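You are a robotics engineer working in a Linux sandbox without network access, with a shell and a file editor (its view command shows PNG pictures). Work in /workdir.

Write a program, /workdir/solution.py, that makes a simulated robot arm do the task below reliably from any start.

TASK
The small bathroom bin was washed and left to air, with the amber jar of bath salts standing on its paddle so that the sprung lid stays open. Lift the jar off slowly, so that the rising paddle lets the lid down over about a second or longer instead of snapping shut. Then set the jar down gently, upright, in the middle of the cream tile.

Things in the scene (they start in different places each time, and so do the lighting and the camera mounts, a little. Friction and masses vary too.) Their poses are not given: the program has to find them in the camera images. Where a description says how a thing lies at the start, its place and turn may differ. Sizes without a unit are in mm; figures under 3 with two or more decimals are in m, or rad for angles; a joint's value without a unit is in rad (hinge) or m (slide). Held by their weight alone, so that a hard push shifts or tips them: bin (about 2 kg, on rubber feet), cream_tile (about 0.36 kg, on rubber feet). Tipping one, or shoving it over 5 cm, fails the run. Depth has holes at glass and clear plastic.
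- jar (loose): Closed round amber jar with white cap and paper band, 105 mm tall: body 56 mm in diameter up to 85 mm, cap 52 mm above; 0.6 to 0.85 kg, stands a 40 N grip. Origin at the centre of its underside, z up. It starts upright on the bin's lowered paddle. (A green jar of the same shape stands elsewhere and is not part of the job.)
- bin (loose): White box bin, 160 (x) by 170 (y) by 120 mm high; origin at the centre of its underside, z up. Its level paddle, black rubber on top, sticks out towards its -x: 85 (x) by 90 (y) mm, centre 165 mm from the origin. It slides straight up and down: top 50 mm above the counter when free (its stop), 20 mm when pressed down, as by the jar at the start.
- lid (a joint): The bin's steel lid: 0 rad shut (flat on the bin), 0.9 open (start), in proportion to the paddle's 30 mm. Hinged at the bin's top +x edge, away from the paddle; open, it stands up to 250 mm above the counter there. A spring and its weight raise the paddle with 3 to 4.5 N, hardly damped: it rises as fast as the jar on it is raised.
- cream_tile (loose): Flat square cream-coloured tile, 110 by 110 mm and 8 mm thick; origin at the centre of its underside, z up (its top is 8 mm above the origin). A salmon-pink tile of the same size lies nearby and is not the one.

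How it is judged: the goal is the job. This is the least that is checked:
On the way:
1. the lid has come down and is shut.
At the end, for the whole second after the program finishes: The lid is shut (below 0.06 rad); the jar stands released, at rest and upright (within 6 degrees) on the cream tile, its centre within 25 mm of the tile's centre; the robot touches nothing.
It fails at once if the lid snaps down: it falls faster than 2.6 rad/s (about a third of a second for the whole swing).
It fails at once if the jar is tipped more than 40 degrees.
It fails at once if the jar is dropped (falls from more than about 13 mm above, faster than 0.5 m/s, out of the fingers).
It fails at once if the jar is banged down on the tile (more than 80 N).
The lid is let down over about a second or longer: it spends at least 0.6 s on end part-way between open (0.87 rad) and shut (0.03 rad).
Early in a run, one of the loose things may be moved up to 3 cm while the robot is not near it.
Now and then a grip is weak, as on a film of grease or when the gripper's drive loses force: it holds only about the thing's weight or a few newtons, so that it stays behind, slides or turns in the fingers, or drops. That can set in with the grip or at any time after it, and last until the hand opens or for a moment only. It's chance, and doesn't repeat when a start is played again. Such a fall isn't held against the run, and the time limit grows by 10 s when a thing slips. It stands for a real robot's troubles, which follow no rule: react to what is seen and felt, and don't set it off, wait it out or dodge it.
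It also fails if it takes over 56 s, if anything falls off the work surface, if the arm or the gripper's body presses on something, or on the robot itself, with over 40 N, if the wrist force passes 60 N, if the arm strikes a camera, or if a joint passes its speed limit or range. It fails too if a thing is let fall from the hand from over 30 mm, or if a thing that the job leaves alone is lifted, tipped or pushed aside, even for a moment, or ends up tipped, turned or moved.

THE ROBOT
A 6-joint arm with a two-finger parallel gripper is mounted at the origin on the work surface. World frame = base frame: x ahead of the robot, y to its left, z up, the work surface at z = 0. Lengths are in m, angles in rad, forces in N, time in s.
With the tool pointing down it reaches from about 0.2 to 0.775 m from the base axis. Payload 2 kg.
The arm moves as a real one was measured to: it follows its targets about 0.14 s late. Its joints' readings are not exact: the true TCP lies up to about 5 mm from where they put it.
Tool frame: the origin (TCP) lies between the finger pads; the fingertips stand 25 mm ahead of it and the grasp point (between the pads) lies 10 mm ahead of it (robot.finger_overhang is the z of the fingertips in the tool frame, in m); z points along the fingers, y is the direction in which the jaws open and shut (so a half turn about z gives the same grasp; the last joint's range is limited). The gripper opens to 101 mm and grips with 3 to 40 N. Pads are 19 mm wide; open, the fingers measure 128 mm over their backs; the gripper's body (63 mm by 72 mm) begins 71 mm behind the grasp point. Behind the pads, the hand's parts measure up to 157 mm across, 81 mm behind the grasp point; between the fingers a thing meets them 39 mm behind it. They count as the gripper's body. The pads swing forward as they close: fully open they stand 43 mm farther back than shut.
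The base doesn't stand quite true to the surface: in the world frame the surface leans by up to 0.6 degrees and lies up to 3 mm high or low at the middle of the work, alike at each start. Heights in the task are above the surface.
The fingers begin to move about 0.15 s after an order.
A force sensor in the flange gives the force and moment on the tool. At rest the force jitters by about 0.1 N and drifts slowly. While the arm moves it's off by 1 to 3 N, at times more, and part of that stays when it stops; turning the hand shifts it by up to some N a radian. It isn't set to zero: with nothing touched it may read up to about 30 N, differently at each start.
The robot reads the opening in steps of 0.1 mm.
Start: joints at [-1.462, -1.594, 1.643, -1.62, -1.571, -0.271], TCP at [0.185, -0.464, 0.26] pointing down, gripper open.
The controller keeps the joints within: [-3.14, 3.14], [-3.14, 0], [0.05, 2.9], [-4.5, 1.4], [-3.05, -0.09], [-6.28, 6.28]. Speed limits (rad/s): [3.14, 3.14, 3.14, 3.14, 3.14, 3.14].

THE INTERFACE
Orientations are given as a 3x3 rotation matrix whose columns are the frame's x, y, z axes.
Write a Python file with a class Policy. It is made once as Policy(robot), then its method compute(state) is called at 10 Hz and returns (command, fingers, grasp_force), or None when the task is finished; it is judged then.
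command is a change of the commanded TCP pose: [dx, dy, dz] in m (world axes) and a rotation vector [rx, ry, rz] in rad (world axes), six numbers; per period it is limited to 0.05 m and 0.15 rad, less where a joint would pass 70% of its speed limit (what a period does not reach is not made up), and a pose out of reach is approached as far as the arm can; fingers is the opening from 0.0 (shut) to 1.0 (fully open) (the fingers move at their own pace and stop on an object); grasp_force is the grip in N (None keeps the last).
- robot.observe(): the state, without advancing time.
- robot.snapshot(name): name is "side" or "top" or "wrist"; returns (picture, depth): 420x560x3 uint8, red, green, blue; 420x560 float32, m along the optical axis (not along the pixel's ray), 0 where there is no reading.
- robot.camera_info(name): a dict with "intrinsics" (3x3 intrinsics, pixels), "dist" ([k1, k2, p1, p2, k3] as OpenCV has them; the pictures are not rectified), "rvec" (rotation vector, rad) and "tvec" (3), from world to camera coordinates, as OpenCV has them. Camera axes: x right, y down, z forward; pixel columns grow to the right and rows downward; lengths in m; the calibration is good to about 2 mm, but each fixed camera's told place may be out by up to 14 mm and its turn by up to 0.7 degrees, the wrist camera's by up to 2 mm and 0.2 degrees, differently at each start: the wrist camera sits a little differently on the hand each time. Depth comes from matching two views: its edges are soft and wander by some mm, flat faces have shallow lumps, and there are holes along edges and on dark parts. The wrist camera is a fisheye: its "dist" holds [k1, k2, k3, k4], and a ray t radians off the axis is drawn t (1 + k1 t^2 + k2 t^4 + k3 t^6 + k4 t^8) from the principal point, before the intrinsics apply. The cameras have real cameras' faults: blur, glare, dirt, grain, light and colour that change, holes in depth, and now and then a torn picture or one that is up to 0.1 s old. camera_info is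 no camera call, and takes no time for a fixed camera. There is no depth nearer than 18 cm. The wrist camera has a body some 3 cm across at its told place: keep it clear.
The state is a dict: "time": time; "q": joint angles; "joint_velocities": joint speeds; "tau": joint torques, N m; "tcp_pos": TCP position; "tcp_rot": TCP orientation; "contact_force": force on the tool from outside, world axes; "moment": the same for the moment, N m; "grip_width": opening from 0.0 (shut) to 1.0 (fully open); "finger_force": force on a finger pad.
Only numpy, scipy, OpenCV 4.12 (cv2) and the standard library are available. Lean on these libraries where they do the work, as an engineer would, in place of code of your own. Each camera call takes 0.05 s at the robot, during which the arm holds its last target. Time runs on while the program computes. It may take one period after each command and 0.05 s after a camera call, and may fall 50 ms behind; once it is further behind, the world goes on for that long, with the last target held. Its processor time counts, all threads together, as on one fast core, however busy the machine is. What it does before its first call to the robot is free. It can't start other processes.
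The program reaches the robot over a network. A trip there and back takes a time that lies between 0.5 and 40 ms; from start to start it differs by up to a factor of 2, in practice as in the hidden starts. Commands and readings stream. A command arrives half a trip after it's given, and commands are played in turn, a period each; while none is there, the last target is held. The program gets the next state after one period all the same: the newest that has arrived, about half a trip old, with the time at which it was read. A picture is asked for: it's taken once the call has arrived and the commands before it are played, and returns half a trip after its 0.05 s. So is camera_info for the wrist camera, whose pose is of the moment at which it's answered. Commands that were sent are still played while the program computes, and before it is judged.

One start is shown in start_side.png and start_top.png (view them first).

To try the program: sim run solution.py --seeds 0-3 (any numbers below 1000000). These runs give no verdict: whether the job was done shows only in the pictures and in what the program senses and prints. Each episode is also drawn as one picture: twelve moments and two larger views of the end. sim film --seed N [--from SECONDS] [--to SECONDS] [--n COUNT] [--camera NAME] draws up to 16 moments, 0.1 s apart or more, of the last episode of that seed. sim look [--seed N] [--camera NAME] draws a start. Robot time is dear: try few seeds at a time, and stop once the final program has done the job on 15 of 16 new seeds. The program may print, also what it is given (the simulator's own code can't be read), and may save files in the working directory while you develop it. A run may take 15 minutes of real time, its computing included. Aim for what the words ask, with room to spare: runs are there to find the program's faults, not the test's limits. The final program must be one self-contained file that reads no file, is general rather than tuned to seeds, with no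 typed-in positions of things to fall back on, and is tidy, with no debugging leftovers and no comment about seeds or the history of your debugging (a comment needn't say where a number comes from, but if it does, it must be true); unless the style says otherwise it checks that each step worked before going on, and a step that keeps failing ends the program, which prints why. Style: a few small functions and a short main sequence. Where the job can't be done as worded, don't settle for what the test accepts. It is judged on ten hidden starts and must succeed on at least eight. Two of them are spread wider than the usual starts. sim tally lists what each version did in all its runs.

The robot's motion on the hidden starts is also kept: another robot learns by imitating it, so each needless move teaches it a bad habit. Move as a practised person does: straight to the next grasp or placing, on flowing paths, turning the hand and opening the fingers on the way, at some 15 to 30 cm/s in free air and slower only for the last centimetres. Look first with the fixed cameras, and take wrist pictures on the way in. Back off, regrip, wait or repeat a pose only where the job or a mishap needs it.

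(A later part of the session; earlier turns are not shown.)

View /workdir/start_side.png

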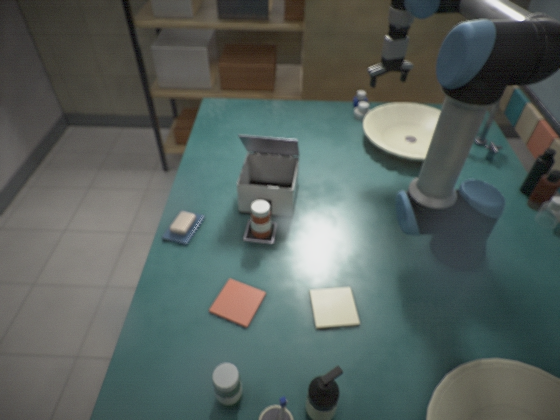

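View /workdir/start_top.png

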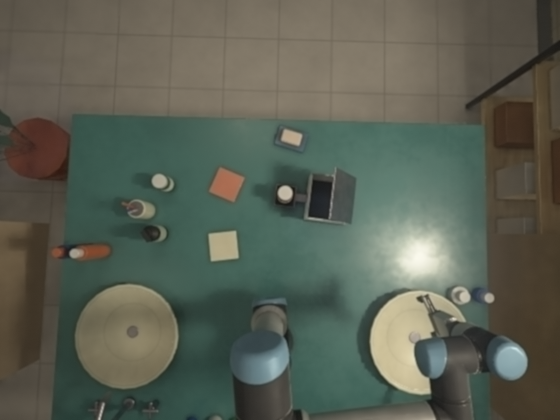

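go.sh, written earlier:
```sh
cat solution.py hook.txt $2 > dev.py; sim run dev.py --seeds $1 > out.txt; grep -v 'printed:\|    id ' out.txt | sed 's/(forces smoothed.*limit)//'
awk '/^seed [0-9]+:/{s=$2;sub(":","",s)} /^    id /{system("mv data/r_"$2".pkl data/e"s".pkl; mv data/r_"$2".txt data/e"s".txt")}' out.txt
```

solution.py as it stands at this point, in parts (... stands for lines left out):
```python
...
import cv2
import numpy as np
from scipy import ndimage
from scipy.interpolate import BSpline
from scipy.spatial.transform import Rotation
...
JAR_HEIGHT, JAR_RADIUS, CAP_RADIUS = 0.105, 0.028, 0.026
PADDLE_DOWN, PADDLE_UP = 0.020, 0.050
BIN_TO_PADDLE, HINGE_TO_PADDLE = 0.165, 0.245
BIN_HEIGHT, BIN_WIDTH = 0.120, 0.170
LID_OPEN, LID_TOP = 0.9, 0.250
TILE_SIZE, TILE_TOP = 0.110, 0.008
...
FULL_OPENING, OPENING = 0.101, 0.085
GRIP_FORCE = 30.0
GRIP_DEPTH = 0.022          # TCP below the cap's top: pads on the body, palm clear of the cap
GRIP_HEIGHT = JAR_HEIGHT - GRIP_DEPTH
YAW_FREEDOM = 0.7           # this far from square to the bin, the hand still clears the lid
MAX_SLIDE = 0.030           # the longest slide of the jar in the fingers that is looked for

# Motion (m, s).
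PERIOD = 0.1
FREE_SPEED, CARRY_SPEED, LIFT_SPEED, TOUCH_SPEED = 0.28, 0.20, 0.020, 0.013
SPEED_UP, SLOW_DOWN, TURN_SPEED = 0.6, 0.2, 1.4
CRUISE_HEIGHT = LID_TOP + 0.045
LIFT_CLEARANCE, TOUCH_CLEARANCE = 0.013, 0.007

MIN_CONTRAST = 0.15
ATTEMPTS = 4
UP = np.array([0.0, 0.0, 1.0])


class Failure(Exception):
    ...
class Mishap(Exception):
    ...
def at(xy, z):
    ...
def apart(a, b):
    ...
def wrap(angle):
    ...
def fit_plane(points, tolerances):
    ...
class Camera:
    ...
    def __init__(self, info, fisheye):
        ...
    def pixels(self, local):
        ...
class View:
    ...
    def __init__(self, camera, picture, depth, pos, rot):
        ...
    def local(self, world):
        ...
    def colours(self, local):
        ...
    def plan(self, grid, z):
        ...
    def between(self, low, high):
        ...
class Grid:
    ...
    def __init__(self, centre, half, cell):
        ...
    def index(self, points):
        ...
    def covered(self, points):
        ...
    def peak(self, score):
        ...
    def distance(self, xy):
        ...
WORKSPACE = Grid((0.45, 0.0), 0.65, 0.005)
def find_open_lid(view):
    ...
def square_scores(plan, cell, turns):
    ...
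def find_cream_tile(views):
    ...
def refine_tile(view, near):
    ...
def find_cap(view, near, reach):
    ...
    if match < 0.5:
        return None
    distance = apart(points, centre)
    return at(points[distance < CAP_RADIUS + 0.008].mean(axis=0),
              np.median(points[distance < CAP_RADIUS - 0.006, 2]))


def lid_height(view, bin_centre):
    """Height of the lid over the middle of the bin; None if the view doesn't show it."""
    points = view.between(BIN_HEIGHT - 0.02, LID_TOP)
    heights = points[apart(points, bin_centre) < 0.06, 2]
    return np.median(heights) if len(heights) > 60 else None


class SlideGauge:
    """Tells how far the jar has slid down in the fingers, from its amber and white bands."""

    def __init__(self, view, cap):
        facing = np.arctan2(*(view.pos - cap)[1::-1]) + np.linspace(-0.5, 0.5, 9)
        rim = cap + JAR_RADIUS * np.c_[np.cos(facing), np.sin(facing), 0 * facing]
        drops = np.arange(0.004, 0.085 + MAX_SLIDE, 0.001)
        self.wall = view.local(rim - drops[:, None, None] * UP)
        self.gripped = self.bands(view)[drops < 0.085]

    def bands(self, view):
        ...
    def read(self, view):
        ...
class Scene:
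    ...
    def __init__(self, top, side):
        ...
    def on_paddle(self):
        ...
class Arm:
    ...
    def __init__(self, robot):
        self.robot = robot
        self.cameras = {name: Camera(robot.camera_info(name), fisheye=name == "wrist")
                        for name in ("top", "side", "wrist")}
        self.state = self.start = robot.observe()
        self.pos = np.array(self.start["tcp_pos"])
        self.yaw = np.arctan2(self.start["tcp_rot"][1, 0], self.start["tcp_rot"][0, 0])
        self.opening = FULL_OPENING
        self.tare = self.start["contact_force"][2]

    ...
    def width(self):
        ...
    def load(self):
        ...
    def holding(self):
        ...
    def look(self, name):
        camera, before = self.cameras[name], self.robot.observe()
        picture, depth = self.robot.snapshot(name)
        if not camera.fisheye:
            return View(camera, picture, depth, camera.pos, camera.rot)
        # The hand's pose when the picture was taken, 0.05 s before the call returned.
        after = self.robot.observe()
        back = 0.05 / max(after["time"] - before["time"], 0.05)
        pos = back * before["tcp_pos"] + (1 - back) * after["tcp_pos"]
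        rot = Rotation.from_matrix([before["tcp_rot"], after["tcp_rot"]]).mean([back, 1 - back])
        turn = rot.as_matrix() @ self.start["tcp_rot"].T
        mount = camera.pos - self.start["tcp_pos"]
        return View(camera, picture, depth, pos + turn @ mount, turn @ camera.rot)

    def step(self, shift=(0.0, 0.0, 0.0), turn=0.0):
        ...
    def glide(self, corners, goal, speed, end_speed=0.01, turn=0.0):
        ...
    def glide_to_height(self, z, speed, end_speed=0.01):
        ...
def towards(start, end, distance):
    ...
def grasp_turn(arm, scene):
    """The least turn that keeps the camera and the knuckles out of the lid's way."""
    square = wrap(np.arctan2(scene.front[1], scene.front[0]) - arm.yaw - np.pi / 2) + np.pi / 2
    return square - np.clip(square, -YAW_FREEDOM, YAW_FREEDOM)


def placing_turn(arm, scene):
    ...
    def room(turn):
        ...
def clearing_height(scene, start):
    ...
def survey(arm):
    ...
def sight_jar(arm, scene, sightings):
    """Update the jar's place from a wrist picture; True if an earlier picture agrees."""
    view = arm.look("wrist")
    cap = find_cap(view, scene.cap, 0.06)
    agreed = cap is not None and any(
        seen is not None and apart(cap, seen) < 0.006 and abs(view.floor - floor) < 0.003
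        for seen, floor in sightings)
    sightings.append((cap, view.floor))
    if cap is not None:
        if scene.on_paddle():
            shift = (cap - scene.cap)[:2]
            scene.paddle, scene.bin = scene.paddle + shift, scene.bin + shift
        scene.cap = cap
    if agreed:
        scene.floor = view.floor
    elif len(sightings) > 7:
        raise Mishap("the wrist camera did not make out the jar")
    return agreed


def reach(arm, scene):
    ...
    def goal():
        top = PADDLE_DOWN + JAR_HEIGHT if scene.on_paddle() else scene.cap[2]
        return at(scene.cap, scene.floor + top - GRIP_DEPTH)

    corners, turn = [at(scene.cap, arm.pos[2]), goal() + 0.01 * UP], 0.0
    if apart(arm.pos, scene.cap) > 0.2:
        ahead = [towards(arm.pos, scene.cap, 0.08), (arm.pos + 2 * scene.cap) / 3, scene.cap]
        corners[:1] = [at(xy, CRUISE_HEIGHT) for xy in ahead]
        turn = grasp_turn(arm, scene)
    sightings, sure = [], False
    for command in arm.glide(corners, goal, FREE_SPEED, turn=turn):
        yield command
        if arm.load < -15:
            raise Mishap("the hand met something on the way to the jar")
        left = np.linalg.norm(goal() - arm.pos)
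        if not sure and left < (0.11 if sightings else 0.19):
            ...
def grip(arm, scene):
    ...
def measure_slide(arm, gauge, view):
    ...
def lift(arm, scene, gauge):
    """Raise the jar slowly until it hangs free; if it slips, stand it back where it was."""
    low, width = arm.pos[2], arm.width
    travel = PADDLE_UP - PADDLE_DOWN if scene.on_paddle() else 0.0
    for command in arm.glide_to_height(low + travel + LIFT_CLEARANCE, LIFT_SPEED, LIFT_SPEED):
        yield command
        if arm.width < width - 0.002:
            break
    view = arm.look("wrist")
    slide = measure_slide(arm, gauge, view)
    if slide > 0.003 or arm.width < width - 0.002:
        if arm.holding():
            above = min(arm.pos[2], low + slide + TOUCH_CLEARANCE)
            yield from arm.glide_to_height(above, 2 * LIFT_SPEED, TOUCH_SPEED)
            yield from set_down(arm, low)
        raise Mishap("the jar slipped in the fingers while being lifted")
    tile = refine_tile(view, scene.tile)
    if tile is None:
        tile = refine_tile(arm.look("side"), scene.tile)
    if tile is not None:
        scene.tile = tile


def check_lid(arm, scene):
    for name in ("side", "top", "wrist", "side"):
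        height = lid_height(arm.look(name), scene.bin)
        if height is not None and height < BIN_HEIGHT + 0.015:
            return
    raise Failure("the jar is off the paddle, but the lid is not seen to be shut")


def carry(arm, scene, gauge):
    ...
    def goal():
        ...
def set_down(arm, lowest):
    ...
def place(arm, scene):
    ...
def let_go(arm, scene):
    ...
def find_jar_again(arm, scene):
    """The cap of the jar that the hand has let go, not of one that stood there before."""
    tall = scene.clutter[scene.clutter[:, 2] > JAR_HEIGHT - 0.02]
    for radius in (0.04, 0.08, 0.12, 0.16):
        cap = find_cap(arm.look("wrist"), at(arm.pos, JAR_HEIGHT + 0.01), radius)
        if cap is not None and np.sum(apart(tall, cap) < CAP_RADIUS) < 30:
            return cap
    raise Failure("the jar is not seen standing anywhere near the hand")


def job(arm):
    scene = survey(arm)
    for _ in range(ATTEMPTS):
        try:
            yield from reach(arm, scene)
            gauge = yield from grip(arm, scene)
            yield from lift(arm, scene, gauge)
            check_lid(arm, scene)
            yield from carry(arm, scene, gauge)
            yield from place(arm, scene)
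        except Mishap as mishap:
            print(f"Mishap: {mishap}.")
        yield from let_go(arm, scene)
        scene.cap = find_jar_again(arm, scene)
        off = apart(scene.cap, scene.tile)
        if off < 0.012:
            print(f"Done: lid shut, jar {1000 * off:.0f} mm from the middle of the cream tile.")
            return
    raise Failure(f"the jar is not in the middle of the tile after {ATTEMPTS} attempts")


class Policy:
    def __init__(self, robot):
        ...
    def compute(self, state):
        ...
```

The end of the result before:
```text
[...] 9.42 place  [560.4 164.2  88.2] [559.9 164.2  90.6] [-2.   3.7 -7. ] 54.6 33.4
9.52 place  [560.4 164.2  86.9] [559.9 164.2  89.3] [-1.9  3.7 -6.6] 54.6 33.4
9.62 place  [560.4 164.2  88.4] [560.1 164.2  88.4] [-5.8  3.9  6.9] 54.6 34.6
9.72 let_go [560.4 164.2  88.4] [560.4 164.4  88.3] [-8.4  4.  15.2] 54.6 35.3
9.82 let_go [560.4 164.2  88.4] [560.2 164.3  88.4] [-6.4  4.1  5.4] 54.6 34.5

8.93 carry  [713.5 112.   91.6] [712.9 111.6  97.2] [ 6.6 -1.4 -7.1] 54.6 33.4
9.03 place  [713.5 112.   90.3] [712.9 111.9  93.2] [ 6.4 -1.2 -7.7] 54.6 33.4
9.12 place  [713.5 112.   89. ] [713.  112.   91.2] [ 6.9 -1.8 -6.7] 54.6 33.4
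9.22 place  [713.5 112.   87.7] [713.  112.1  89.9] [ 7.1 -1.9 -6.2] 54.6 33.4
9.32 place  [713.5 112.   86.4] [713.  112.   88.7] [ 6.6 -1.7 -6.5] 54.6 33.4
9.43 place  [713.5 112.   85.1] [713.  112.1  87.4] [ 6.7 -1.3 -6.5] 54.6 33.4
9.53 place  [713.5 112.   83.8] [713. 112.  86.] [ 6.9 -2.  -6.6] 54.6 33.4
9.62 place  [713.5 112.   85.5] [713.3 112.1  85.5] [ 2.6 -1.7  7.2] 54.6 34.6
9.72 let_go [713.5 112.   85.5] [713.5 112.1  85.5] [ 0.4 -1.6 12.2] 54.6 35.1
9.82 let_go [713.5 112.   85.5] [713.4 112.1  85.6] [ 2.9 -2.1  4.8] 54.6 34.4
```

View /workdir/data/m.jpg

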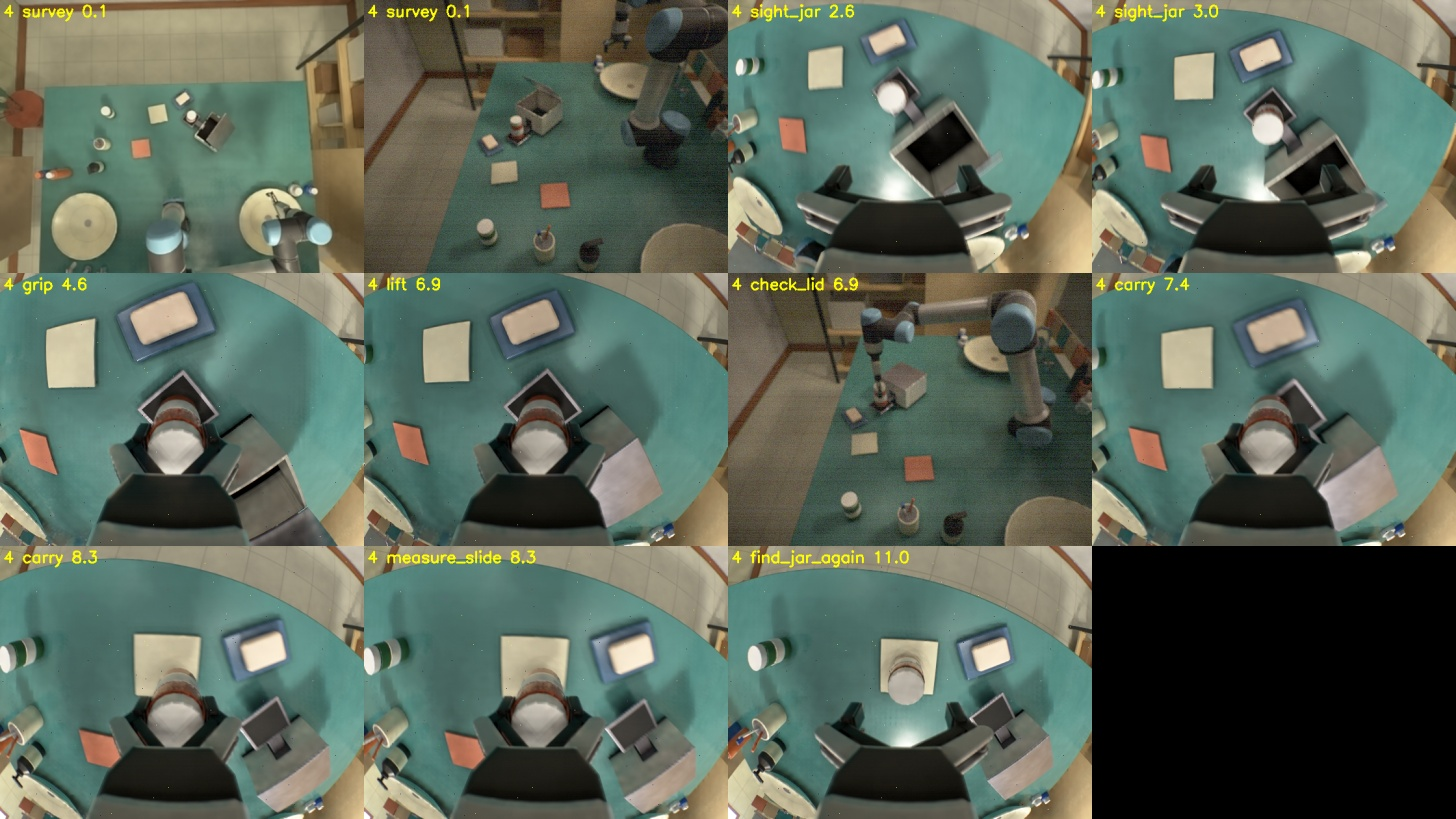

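```bash
cd /workdir; cat > t2.py <<'E'
from solution import *
import pickle,sys
np.set_printoptions(precision=2,suppress=True,linewidth=220)
cam=Camera(pickle.load(open('data/s0.pkl','rb'))['wrist'][1],True)
rows=[]
for s in sys.argv[1:]:
    log,pics=pickle.load(open(f'data/e{s}.pkl','rb'));row=[]
    for p in pics:
        if not p[1]: continue
        v=View(cam,*p[2],p[4],p[5])
        if p[0]=='grip': g=SlideGauge(v,at(p[7]['tcp_pos'],.125)); ref=g.bands(v)
        if p[0] in('grip','lift','carry','measure_slide'):
            b=g.bands(v);o=[]
            for n in (45,55,80):
                m=cv2.matchTemplate(b[:n+30],ref[:n],cv2.TM_CCOEFF_NORMED);o+=[int(m.argmax()),round(float(m.max()),2)]
            print(s,p[0],o,(b[::4]*100).astype(int))
            row.append(cv2.resize(v.picture[170:320,210:330,::-1],None,fx=2,fy=2))
    rows.append(np.hstack((row+[row[0]*0]*6)[:6]))
cv2.imwrite('data/m.jpg',np.vstack(rows))
E
python3 t2.py 1 2 3 4
```

View /workdir/data/m.jpg

```text
1 grip [0, 1.0, 0, 1.0, 0, 1.0] [25 30 26 21 20 18 17  9  0 -3 -3 -3 -3 -2  0 10 25 28 28 26 18  5  0 -1 -2 -2  0 -1]
1 lift [0, 1.0, 0, 1.0, 0, 0.99] [23 30 24 21 20 19 17 10  0  0  0  0  0 -1  0  8 21 24 25 25 19  9  0 -1 -2 -2 -2 -1]
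1 carry [0, 1.0, 0, 1.0, 0, 0.99] [23 30 25 21 20 19 18 10  0  0  0 -1  0  0  0  9 21 24 25 24 19  9  1 -1 -2 -2 -2 -2]
1 carry [0, 0.99, 0, 0.99, 0, 0.86] [26 31 26 23 22 22 21 15  5  4  5  5  6  6  7 11 16 17 17 14  9  5  4  4  4  4  4  4]
2 grip [0, 1.0, 0, 1.0, 0, 1.0] [16 28 26 23 22 22 22 16  4  2  1  1  1  1  2 10 22 25 25 23 18  8  1  0  0  0  0  0]
2 lift [0, 1.0, 0, 1.0, 0, 1.0] [15 27 26 23 23 22 21 16  5  2  1  1  1  1  3  9 21 24 25 23 19 10  1  0  0  0  0  0]
2 carry [0, 1.0, 0, 1.0, 0, 0.96] [ 14  26  24  21  20  20  19  14   4   1   0   0   0   1   1   7  15  17  16  13   6  -3 -11 -13 -14 -15 -16 -16]
2 carry [0, 1.0, 0, 1.0, 0, 0.95] [15 28 26 22 22 21 21 15  4  2  1  1  1  1  2  8 15 17 16 14  9  5  4  4  4  4  4  4]
3 grip [0, 1.0, 0, 1.0, 0, 1.0] [15 31 31 30 30 29 29 23  6  3  2  2  2  2  3  9 25 31 32 31 28 27 12  7  4  5  5  4]
3 lift [0, 1.0, 0, 1.0, 0, 1.0] [14 31 32 31 30 30 29 23  6  2  2  2  2  2  3  8 23 30 30 29 27 28 14  6  4  4  4  3]
3 carry [0, 1.0, 0, 1.0, 0, 0.98] [ 14  30  32  30  30  30  29  23   6   3   2   3   3   3   3   8  21  27  27  24  16   3  -7 -14 -16 -17 -17 -17]
3 carry [0, 1.0, 0, 1.0, 0, 0.96] [14 29 29 27 26 26 25 20  6  3  2  2  2  2  3  7 17 21 21 19 14  8  5  4  4  4  4  4]
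4 grip [0, 1.0, 0, 1.0, 0, 1.0] [ 8 28 21 15 14 14 14 11  3  0  0 -1 -1 -1 -1  5 22 29 30 28 22 10  4  3  2  2  2  2]
4 lift [0, 1.0, 0, 1.0, 0, 1.0] [ 8 29 24 17 15 14 12 11  3  0 -1 -1 -1 -1  0  5 21 30 31 30 26 16  7  4  3  2  2  2]
4 carry [0, 1.0, 0, 1.0, 0, 0.76] [  8  27  23  18  16  16  14  11   3   0  -1  -1  -2  -2  -1   0   8  11  11   8   3  -4 -10 -12 -12 -12 -12 -13]
4 carry [0, 0.98, 0, 0.99, 0, 0.69] [ 8 28 21 14 13 11 11  9  4  0  0  0  0  0  0  2  6  8  8  7  5  3  2  2  2  2  2  2]
4 measure_slide [0, 0.98, 0, 0.98, 0, 0.7] [ 8 28 21 14 12 11 10  9  3  0  0  0  0  0  0  2  6  8  8  7  6  3  2  2  2  2  2  2]
```

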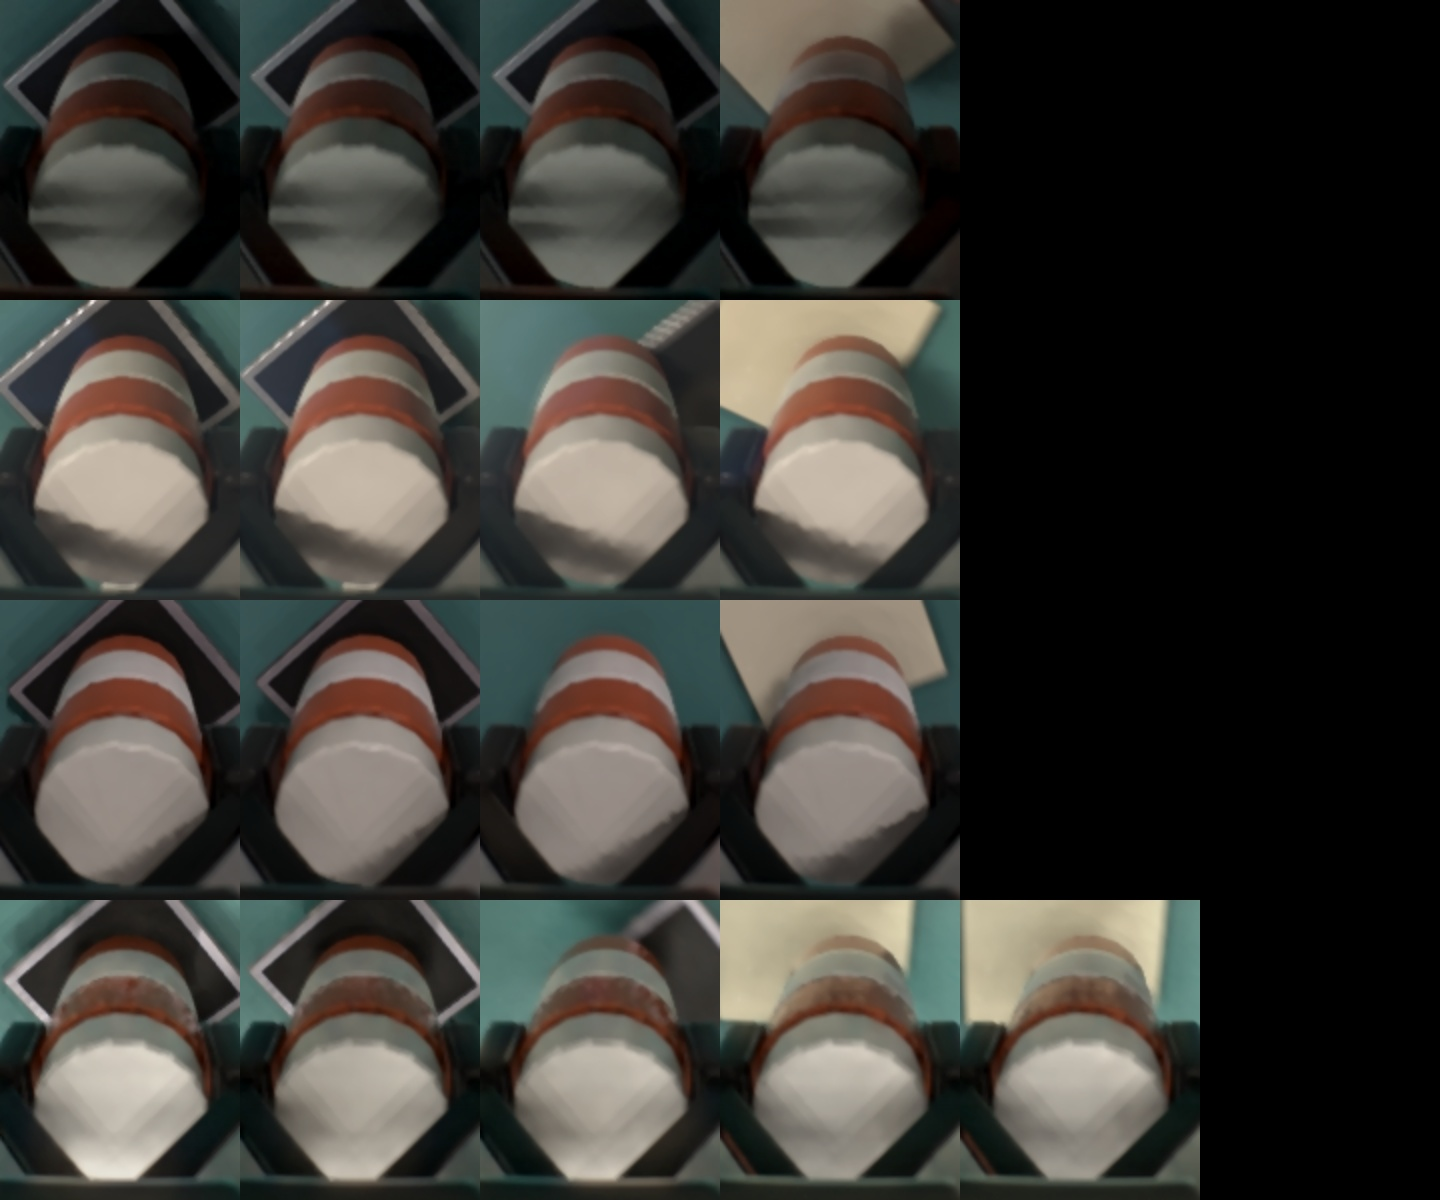

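```bash
cd /workdir; cat > t3.py <<'E'
from solution import *
import pickle,sys
np.set_printoptions(precision=1,suppress=True,linewidth=220)
cam=Camera(pickle.load(open('data/s0.pkl','rb'))['wrist'][1],True)
rows=[]
def draw(v,c):
    a=np.linspace(0,6.28,36);u=cam.pixels(v.local(c[None]))[0,0].astype(int)-[55,85]
    im=cv2.resize(v.picture[u[1]:u[1]+140,u[0]:u[0]+110,::-1],None,fx=3,fy=3)
    for r,d in((.026,0),(.028,.02),(.028,.105)):
        for q in cam.pixels(v.local(c+np.c_[r*np.cos(a),r*np.sin(a),0*a-d]))[:,0]: cv2.circle(im,tuple(np.int32((q-u+.5)*3)),1,(0,255,0) if d==0 else (255,255,0),-1)
    return im
for s in sys.argv[1:]:
    log,pics=pickle.load(open(f'data/e{s}.pkl','rb'))
    g=[p for p in pics if p[0]=='grip'][0];p=[p for p in pics if p[0]=='sight_jar'][-1]
    c=at(g[7]['tcp_pos'],.125);R=g[7]['tcp_rot'];v=View(cam,*p[2],p[4],p[5])
    top=find_cap(v,c,.06)[2]
    for b in(.02,.01,.006,.003):
        q=v.between(top-b,top+.02);q=q[apart(q,c)<.045];l=(q-c)@R*1e3;print(s,b,l.mean(0),np.percentile(l[:,:2],[1,99],axis=0).T.ravel())
    rows.append(np.vstack([draw(v,c),draw(View(cam,*g[2],g[4],g[5]),c)]))
cv2.imwrite('data/m.jpg',np.hstack(rows))
E
python3 t3.py 1 2 3 4
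```

View /workdir/data/m.jpg

```text
1 0.02 [-0.1 -0.2  1.6] [-28.9  21.5 -23.1  23. ]
1 0.01 [-1.2 -0.4  0.3] [-28.2  20.9 -22.8  22.9]
1 0.006 [-1.2 -0.3 -0.1] [-26.   20.7 -22.7  22.9]
1 0.003 [-1.8 -0.5 -0.3] [-24.6  20.2 -22.6  21. ]
2 0.02 [-0.2 -0.   0.8] [-28.   21.8 -23.5  23. ]
2 0.01 [-0.9  0.  -0.2] [-25.   21.3 -22.4  22.9]
2 0.006 [-1.1 -0.2 -0.6] [-24.7  20.9 -22.3  20.9]
2 0.003 [-1.3 -0.3 -0.8] [-24.7  20.5 -22.2  20.8]
3 0.02 [-0.  -0.1  2.3] [-28.5  21.7 -25.2  23.1]
3 0.01 [-0.5  0.3  0.9] [-25.2  21.2 -21.8  23. ]
3 0.006 [-1.2  0.3  0.6] [-25.6  20.8 -21.4  22.9]
3 0.003 [-1.2  0.2  0.4] [-24.2  20.5 -21.3  22.9]
4 0.02 [-0.   0.1  0.4] [-27.1  22.2 -24.1  23.7]
4 0.01 [-0.5  0.4 -0.6] [-25.3  21.8 -23.5  23.6]
4 0.006 [-1.   0.2 -0.9] [-25.1  21.2 -21.4  23.6]
4 0.003 [-1.   0.1 -1.1] [-25.1  21.2 -21.2  21.4]
```

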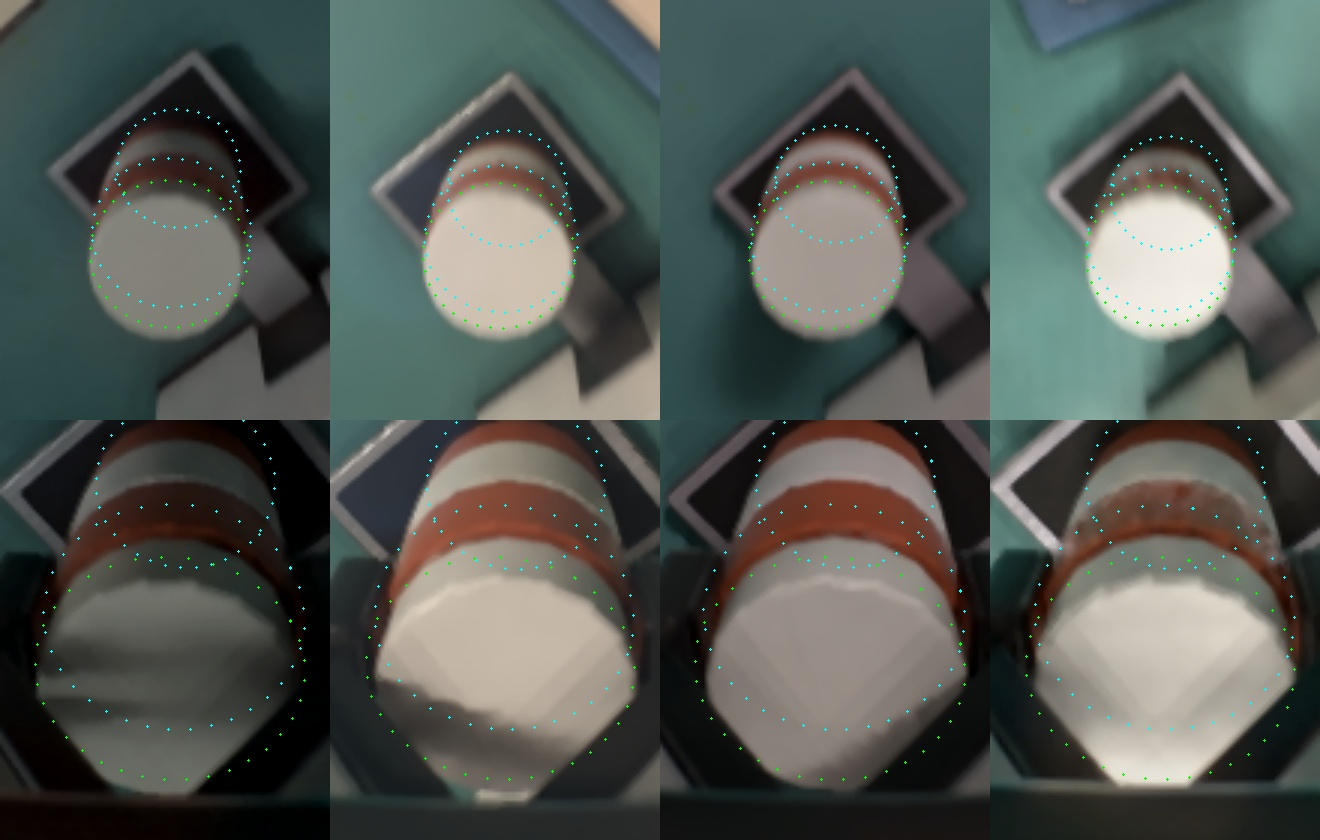

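```bash
cd /workdir; cat > ed.py <<'E'
def edit(pairs):
    s=open('solution.py').read()
    for a,b in pairs:
        assert s.count(a)==1,(s.count(a),a)
        s=s.replace(a,b)
    open('solution.py','w').write(s)
E
python3 - <<'E'
from ed import edit
edit([('''def lid_height(''','''def refine_cap(view, cap):
    """The cap's centre from the far part of its rim, which is sharp in the picture."""
    grid = Grid(cap, 0.008, 0.0008)
    angles = heading(cap - view.pos) + np.linspace(-1.8, 1.8, 31)
    spokes = np.c_[np.cos(angles), np.sin(angles), 0 * angles]
    centres = np.insert(grid.xy, 2, cap[2], axis=2).reshape(-1, 1, 3)
    inside, outside = (view.colours(view.local(centres + (CAP_RADIUS + margin) * spokes))
                       for margin in (-0.001, 0.001))
    edge = np.sqrt(np.linalg.norm(inside - outside, axis=2)).mean(axis=1)
    return at(grid.peak(edge.reshape(grid.size, grid.size))[0], cap[2])


def lid_height('''),
('def wrap(','''def heading(vector):
    return np.arctan2(vector[1], vector[0])


def wrap('''),
('np.arctan2(*(view.pos - cap)[1::-1])','heading(view.pos - cap)'),
('np.arctan2(self.start["tcp_rot"][1, 0], self.start["tcp_rot"][0, 0])','heading(self.start["tcp_rot"][:, 0])'),
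('np.arctan2(scene.front[1], scene.front[0])','heading(scene.front)'),
('np.arange(0.004, 0.085 + MAX_SLIDE','np.arange(0.004, 0.062 + MAX_SLIDE'),('drops < 0.085','drops < 0.062'),
('from its amber and white bands','from its upper amber band'),
('''    cap = find_cap(view, scene.cap, 0.06)
''','''    cap = find_cap(view, scene.cap, 0.06)
    if cap is not None:
        cap = refine_cap(view, cap)
'''),
('0.11 if sightings else 0.19','0.11 if sightings else 0.175'),
('''lifted")
    tile = refine_tile(view''','''lifted")
    return view


def sight_tile(arm, scene, view):
    """Update the tile's place from the wrist view, or else from the side."""
    tile = refine_tile(view'''),
('''def check_lid(arm, scene):
    for name in ("side", "top", "wrist", "side"):
        height = lid_height(arm.look(name), scene.bin)''','''def check_lid(arm, scene, view):
    """See that the lid lies flat on the bin, in the wrist view or else in another."""
    for name in (None, "side", "top", "wrist"):
        height = lid_height(arm.look(name) if name else view, scene.bin)'''),
('''            yield from lift(arm, scene, gauge)
            check_lid(arm, scene)
''','''            view = yield from lift(arm, scene, gauge)
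            check_lid(arm, scene, view)
            sight_tile(arm, scene, view)
'''),
('''        cap = find_cap(arm.look("wrist"), at(arm.pos, JAR''','''        view = arm.look("wrist")
        cap = find_cap(view, at(arm.pos, JAR'''),
('''< 30:
            return cap''','''< 30:
            return refine_cap(view, cap)'''),
('0.020, 0.013\n','0.020, 0.010\n'),('0.013, 0.007','0.013, 0.006'),
('''taken, 0.05 s before''','''taken, about 0.06 s before'''),
('back = 0.05 / max(after["time"] - before["time"], 0.05)','back = 0.058 / max(after["time"] - before["time"], 0.058)'),
])
E
bash go.sh 5-14; for i in 5 6 7 8 9 10 11 12 13 14; do echo; tr '\n' ';' < data/e$i.txt; done
```

```text
seed 5: ran (21.71 s, 0.29 s of it while the program computed)
  peaks : {'wrist_N': 14.72, 'joint_speed': 0.2}
    Mishap: the jar slipped in the fingers while being lifted.
    Mishap: the jar slipped in the fingers while being lifted.
    Done: lid shut, jar 2 mm from the middle of the cream tile.
seed 6: ran (12.59 s, 0.24 s of it while the program computed)
  peaks : {'wrist_N': 12.97, 'joint_speed': 0.27}
    Done: lid shut, jar 1 mm from the middle of the cream tile.
seed 7: ran (12.78 s, 0.2 s of it while the program computed)
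  peaks : {'wrist_N': 18.7, 'joint_speed': 0.22}
    Done: lid shut, jar 1 mm from the middle of the cream tile.
seed 8: ran (12.51 s, 0.21 s of it while the program computed)
  peaks : {'wrist_N': 14.2, 'joint_speed': 0.23}
    Done: lid shut, jar 0 mm from the middle of the cream tile.
seed 9: ran (12.73 s, 0.18 s of it while the program computed)
  peaks : {'wrist_N': 11.99, 'joint_speed': 0.24}
    Done: lid shut, jar 2 mm from the middle of the cream tile.
seed 10: ran (12.15 s, 0.17 s of it while the program computed)
  peaks : {'wrist_N': 14.2, 'joint_speed': 0.21}
    Done: lid shut, jar 1 mm from the middle of the cream tile.
seed 11: ran (12.72 s, 0.24 s of it while the program computed)
  peaks : {'wrist_N': 8.4, 'joint_speed': 0.25}
    Done: lid shut, jar 2 mm from the middle of the cream tile.
seed 12: ran (12.97 s, 0.13 s of it while the program computed)
  peaks : {'wrist_N': 9.07, 'joint_speed': 0.25}
    Done: lid shut, jar 0 mm from the middle of the cream tile.
seed 13: ran (12.22 s, 0.12 s of it while the program computed)
  peaks : {'wrist_N': 9.87, 'joint_speed': 0.21}
    Done: lid shut, jar 1 mm from the middle of the cream tile.
seed 14: ran (13.45 s, 0.12 s of it while the program computed)
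  peaks : {'wrist_N': 11.89, 'joint_speed': 0.3}
    Done: lid shut, jar 1 mm from the middle of the cream tile.
seed 5 drawn, picture: /workdir/pics/film_23_5.png
seed 6 drawn, picture: /workdir/pics/film_23_6.png
seed 7 drawn, picture: /workdir/pics/film_23_7.png
seed 8 drawn, picture: /workdir/pics/film_23_8.png
seed 9 drawn, picture: /workdir/pics/film_23_9.png
seed 10 drawn, picture: /workdir/pics/film_23_10.png
seed 11 drawn, picture: /workdir/pics/film_23_11.png
seed 12 drawn, picture: /workdir/pics/film_23_12.png
seed 13 drawn, picture: /workdir/pics/film_23_13.png
seed 14 drawn, picture: /workdir/pics/film_23_14.png
10 run

0.06 find_cap [703.3, 44.2, 121.2];0.06 find_cap [701.3, 46.9, 126.6];0.06 find_cream_tile [581.4, 141.8];0.06 grasp_turn 1943.7;3.04 floor -3.9;3.04 find_cap [696.6, 54.0, 125.5];3.41 floor -2.3;3.41 find_cap [697.0, 54.7, 125.3];5.07 floor -3.6;6.13 floor -3.6;6.13 slide 19.0;7.7 floor -4.2;7.7 find_cap [699.1, 55.3, 125.3];7.86 floor -3.7;7.86 find_cap [698.6, 54.2, 125.1];8.02 floor -5.8;8.02 find_cap [698.4, 54.4, 125.2];9.58 floor -3.7;10.85 floor -3.8;10.85 slide 22.0;12.41 floor -3.8;12.41 find_cap [700.9, 54.1, 125.3];12.57 floor -3.8;12.57 find_cap [700.2, 53.0, 125.2];12.74 floor -4.0;12.74 find_cap [699.9, 52.8, 125.2];14.31 floor -3.6;16.57 floor -3.6;16.57 slide 0.0;16.57 lid_height 124.6;16.57 refine_tile [545.4, 159.8];16.57 clearing_height 28.0;16.57 placing_turn 0.0;16.93 floor -3.5;16.93 refine_tile [545.4, 159.8];17.8 floor -2.2;17.8 slide 0.0;20.26 floor -2.7;20.26 find_cap [547.6, 160.5, 113.7];
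0.06 find_cap [473.7, -57.3, 124.3];0.06 find_cap [472.6, -49.1, 123.7];0.06 find_cream_tile [620.0, 142.4];0.06 grasp_turn 2040.9;2.67 floor -1.8;2.67 find_cap [475.0, -58.7, 126.0];3.02 floor -0.7;3.02 find_cap [475.3, -56.4, 126.0];4.68 floor -1.2;6.94 floor -1.0;6.94 slide 0.0;6.94 lid_height 124.9;6.94 refine_tile [642.0, 138.4];6.94 clearing_height 28.0;6.94 placing_turn 0.0;7.7 floor -1.9;7.7 refine_tile [640.0, 136.4];8.56 floor -2.4;8.56 slide 0.0;11.22 floor -3.0;11.22 find_cap [642.9, 138.1, 114.3];
0.06 find_cap [587.0, 136.6, 123.0];0.06 find_cap [603.9, 153.7, 124.8];0.06 find_cream_tile [427.0, 307.3];0.06 grasp_turn 2122.0;3.13 floor -1.0;3.13 find_cap [594.6, 145.7, 125.1];3.5 floor -1.1;3.5 find_cap [595.2, 146.9, 125.2];5.17 floor -0.9;7.43 floor -0.8;7.43 slide 0.0;7.43 lid_height 124.6;7.43 refine_tile [407.0, 305.3];7.43 clearing_height 43.5;7.43 placing_turn 0.0;8.1 floor -0.5;8.1 refine_tile [407.0, 303.3];8.96 floor 0.2;8.96 slide 0.0;11.43 floor -0.1;11.43 find_cap [409.5, 305.9, 113.7];
0.07 find_cap [589.0, 164.4, 123.1];0.07 find_cap [581.1, 172.0, 123.7];0.07 find_cream_tile [587.3, 312.3];0.07 grasp_turn 2132.2;3.08 floor -1.0;3.08 find_cap [581.4, 177.1, 125.5];3.44 floor -13.8;3.44 find_cap [584.5, 185.8, 125.4];3.6 floor -0.7;3.6 find_cap [582.7, 180.8, 125.4];5.16 floor -1.3;7.42 floor -1.4;7.42 slide 1.0;7.42 lid_height 124.8;7.42 refine_tile [593.3, 328.3];7.42 clearing_height 43.3;7.42 placing_turn 0.0;7.58 floor -1.4;7.58 refine_tile [593.3, 328.3];8.43 floor -1.2;8.43 slide 1.0;11.09 floor -1.5;11.09 find_cap [595.4, 331.0, 113.8];
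0.06 find_cap [690.1, -41.1, 123.1];0.06 find_cap [688.5, -43.4, 125.6];0.06 find_cream_tile [467.6, 231.3];0.06 grasp_turn 1947.5;2.81 floor -1.8;2.81 find_cap [677.9, -47.5, 125.2];3.17 floor -1.0;3.17 find_cap [680.3, -46.0, 125.3];4.83 floor -2.4;7.08 floor -2.4;7.08 slide 0.0;7.08 lid_height 124.3;7.08 refine_tile [467.6, 243.3];7.08 clearing_height 40.3;7.08 placing_turn 0.0;8.34 floor -1.4;8.34 refine_tile [469.6, 237.3];9.2 floor -0.8;9.2 slide 2.0;11.37 floor -1.0;11.37 find_cap [474.1, 237.5, 113.7];
0.07 find_cap [585.4, -43.2, 123.9];0.07 find_cap [583.7, -14.6, 123.5];0.07 find_cream_tile [470.0, 196.4];0.07 grasp_turn 1734.9;2.61 floor -1.2;2.61 find_cap [577.0, -28.5, 125.0];2.98 floor 0.4;2.98 find_cap [577.1, -27.5, 125.0];4.63 floor -1.7;6.89 floor -1.4;6.89 slide 0.0;6.89 lid_height 124.2;6.89 refine_tile [462.0, 180.4];6.89 clearing_height 41.5;6.89 placing_turn 0.0;7.56 floor -1.2;7.56 refine_tile [462.0, 178.4];8.43 floor -0.8;8.43 slide 0.0;10.79 floor -1.1;10.79 find_cap [463.8, 180.3, 113.4];
0.07 find_cap [519.5, 13.0, 123.0];0.07 find_cap [546.0, 12.4, 122.7];0.07 find_cream_tile [670.9, 211.0];0.07 grasp_turn 2048.7;2.77 floor -3.8;2.77 find_cap [525.2, 14.4, 125.7];3.14 floor -3.8;3.14 find_cap [525.0, 15.7, 125.7];4.81 floor -2.8;7.07 floor -3.1;7.07 slide 0.0;7.07 lid_height 125.1;7.07 refine_tile [644.9, 243.0];7.07 clearing_height 46.4;7.07 placing_turn 0.0;7.83 floor -3.3;7.83 refine_tile [642.9, 243.0];8.69 floor -3.5;8.69 slide 0.0;11.36 floor -3.9;11.36 find_cap [646.2, 244.4, 114.1];
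0.01 find_cap [450.1, 126.6, 120.8];0.01 find_cap [457.7, 138.1, 123.6];0.01 find_cream_tile [677.7, 257.7];0.01 grasp_turn 2303.3;3.06 floor 2.5;3.06 find_cap [446.9, 132.8, 124.8];3.42 floor 3.1;3.42 find_cap [448.1, 135.4, 124.6];5.08 floor 1.5;7.33 floor 1.3;7.33 slide 0.0;7.33 lid_height 123.2;7.33 refine_tile [655.7, 269.7];7.33 clearing_height 28.0;7.33 placing_turn 0.0;7.99 floor 1.1;7.99 refine_tile [655.7, 265.7];8.85 floor 0.8;8.85 slide 0.0;11.61 floor -0.1;11.61 find_cap [657.3, 268.1, 113.0];
0.06 find_cap [631.5, 112.3, 120.5];0.06 find_cap [631.4, 112.6, 121.4];0.06 find_cream_tile [551.9, 251.9];0.06 grasp_turn 1953.7;2.96 floor 0.9;2.96 find_cap [622.3, 108.6, 125.1];3.32 floor 1.1;3.32 find_cap [625.6, 112.7, 124.7];4.98 floor -0.5;7.25 floor -0.6;7.25 slide 0.0;7.25 lid_height 124.2;7.25 refine_tile [533.9, 229.9];7.25 clearing_height 28.0;7.25 placing_turn 0.0;7.42 floor -0.4;7.42 refine_tile [535.9, 229.9];8.28 floor 0.2;8.28 slide 0.0;10.85 floor -0.2;10.85 find_cap [539.1, 230.3, 113.2];
0.01 find_cap [486.1, -77.3, 124.5];0.01 find_cap [495.0, -87.3, 124.7];0.01 find_cream_tile [664.0, 189.0];0.01 grasp_turn 2399.3;2.85 floor 1.1;2.85 find_cap [479.1, -85.7, 124.3];3.32 floor 2.0;3.32 find_cap [480.0, -83.3, 124.2];4.98 floor 0.4;7.25 floor 0.4;7.25 slide 0.0;7.25 lid_height 122.6;7.25 refine_tile None;7.25 refine_tile [690.0, 175.0];7.25 clearing_height 28.0;7.25 placing_turn 0.0;8.47 floor -0.1;8.47 refine_tile [676.0, 179.0];8.64 floor -0.1;8.64 refine_tile [676.0, 179.0];9.41 floor 0.0;9.41 slide 0.0;12.07 floor -1.0;12.07 find_cap [678.1, 181.8, 112.6];
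```

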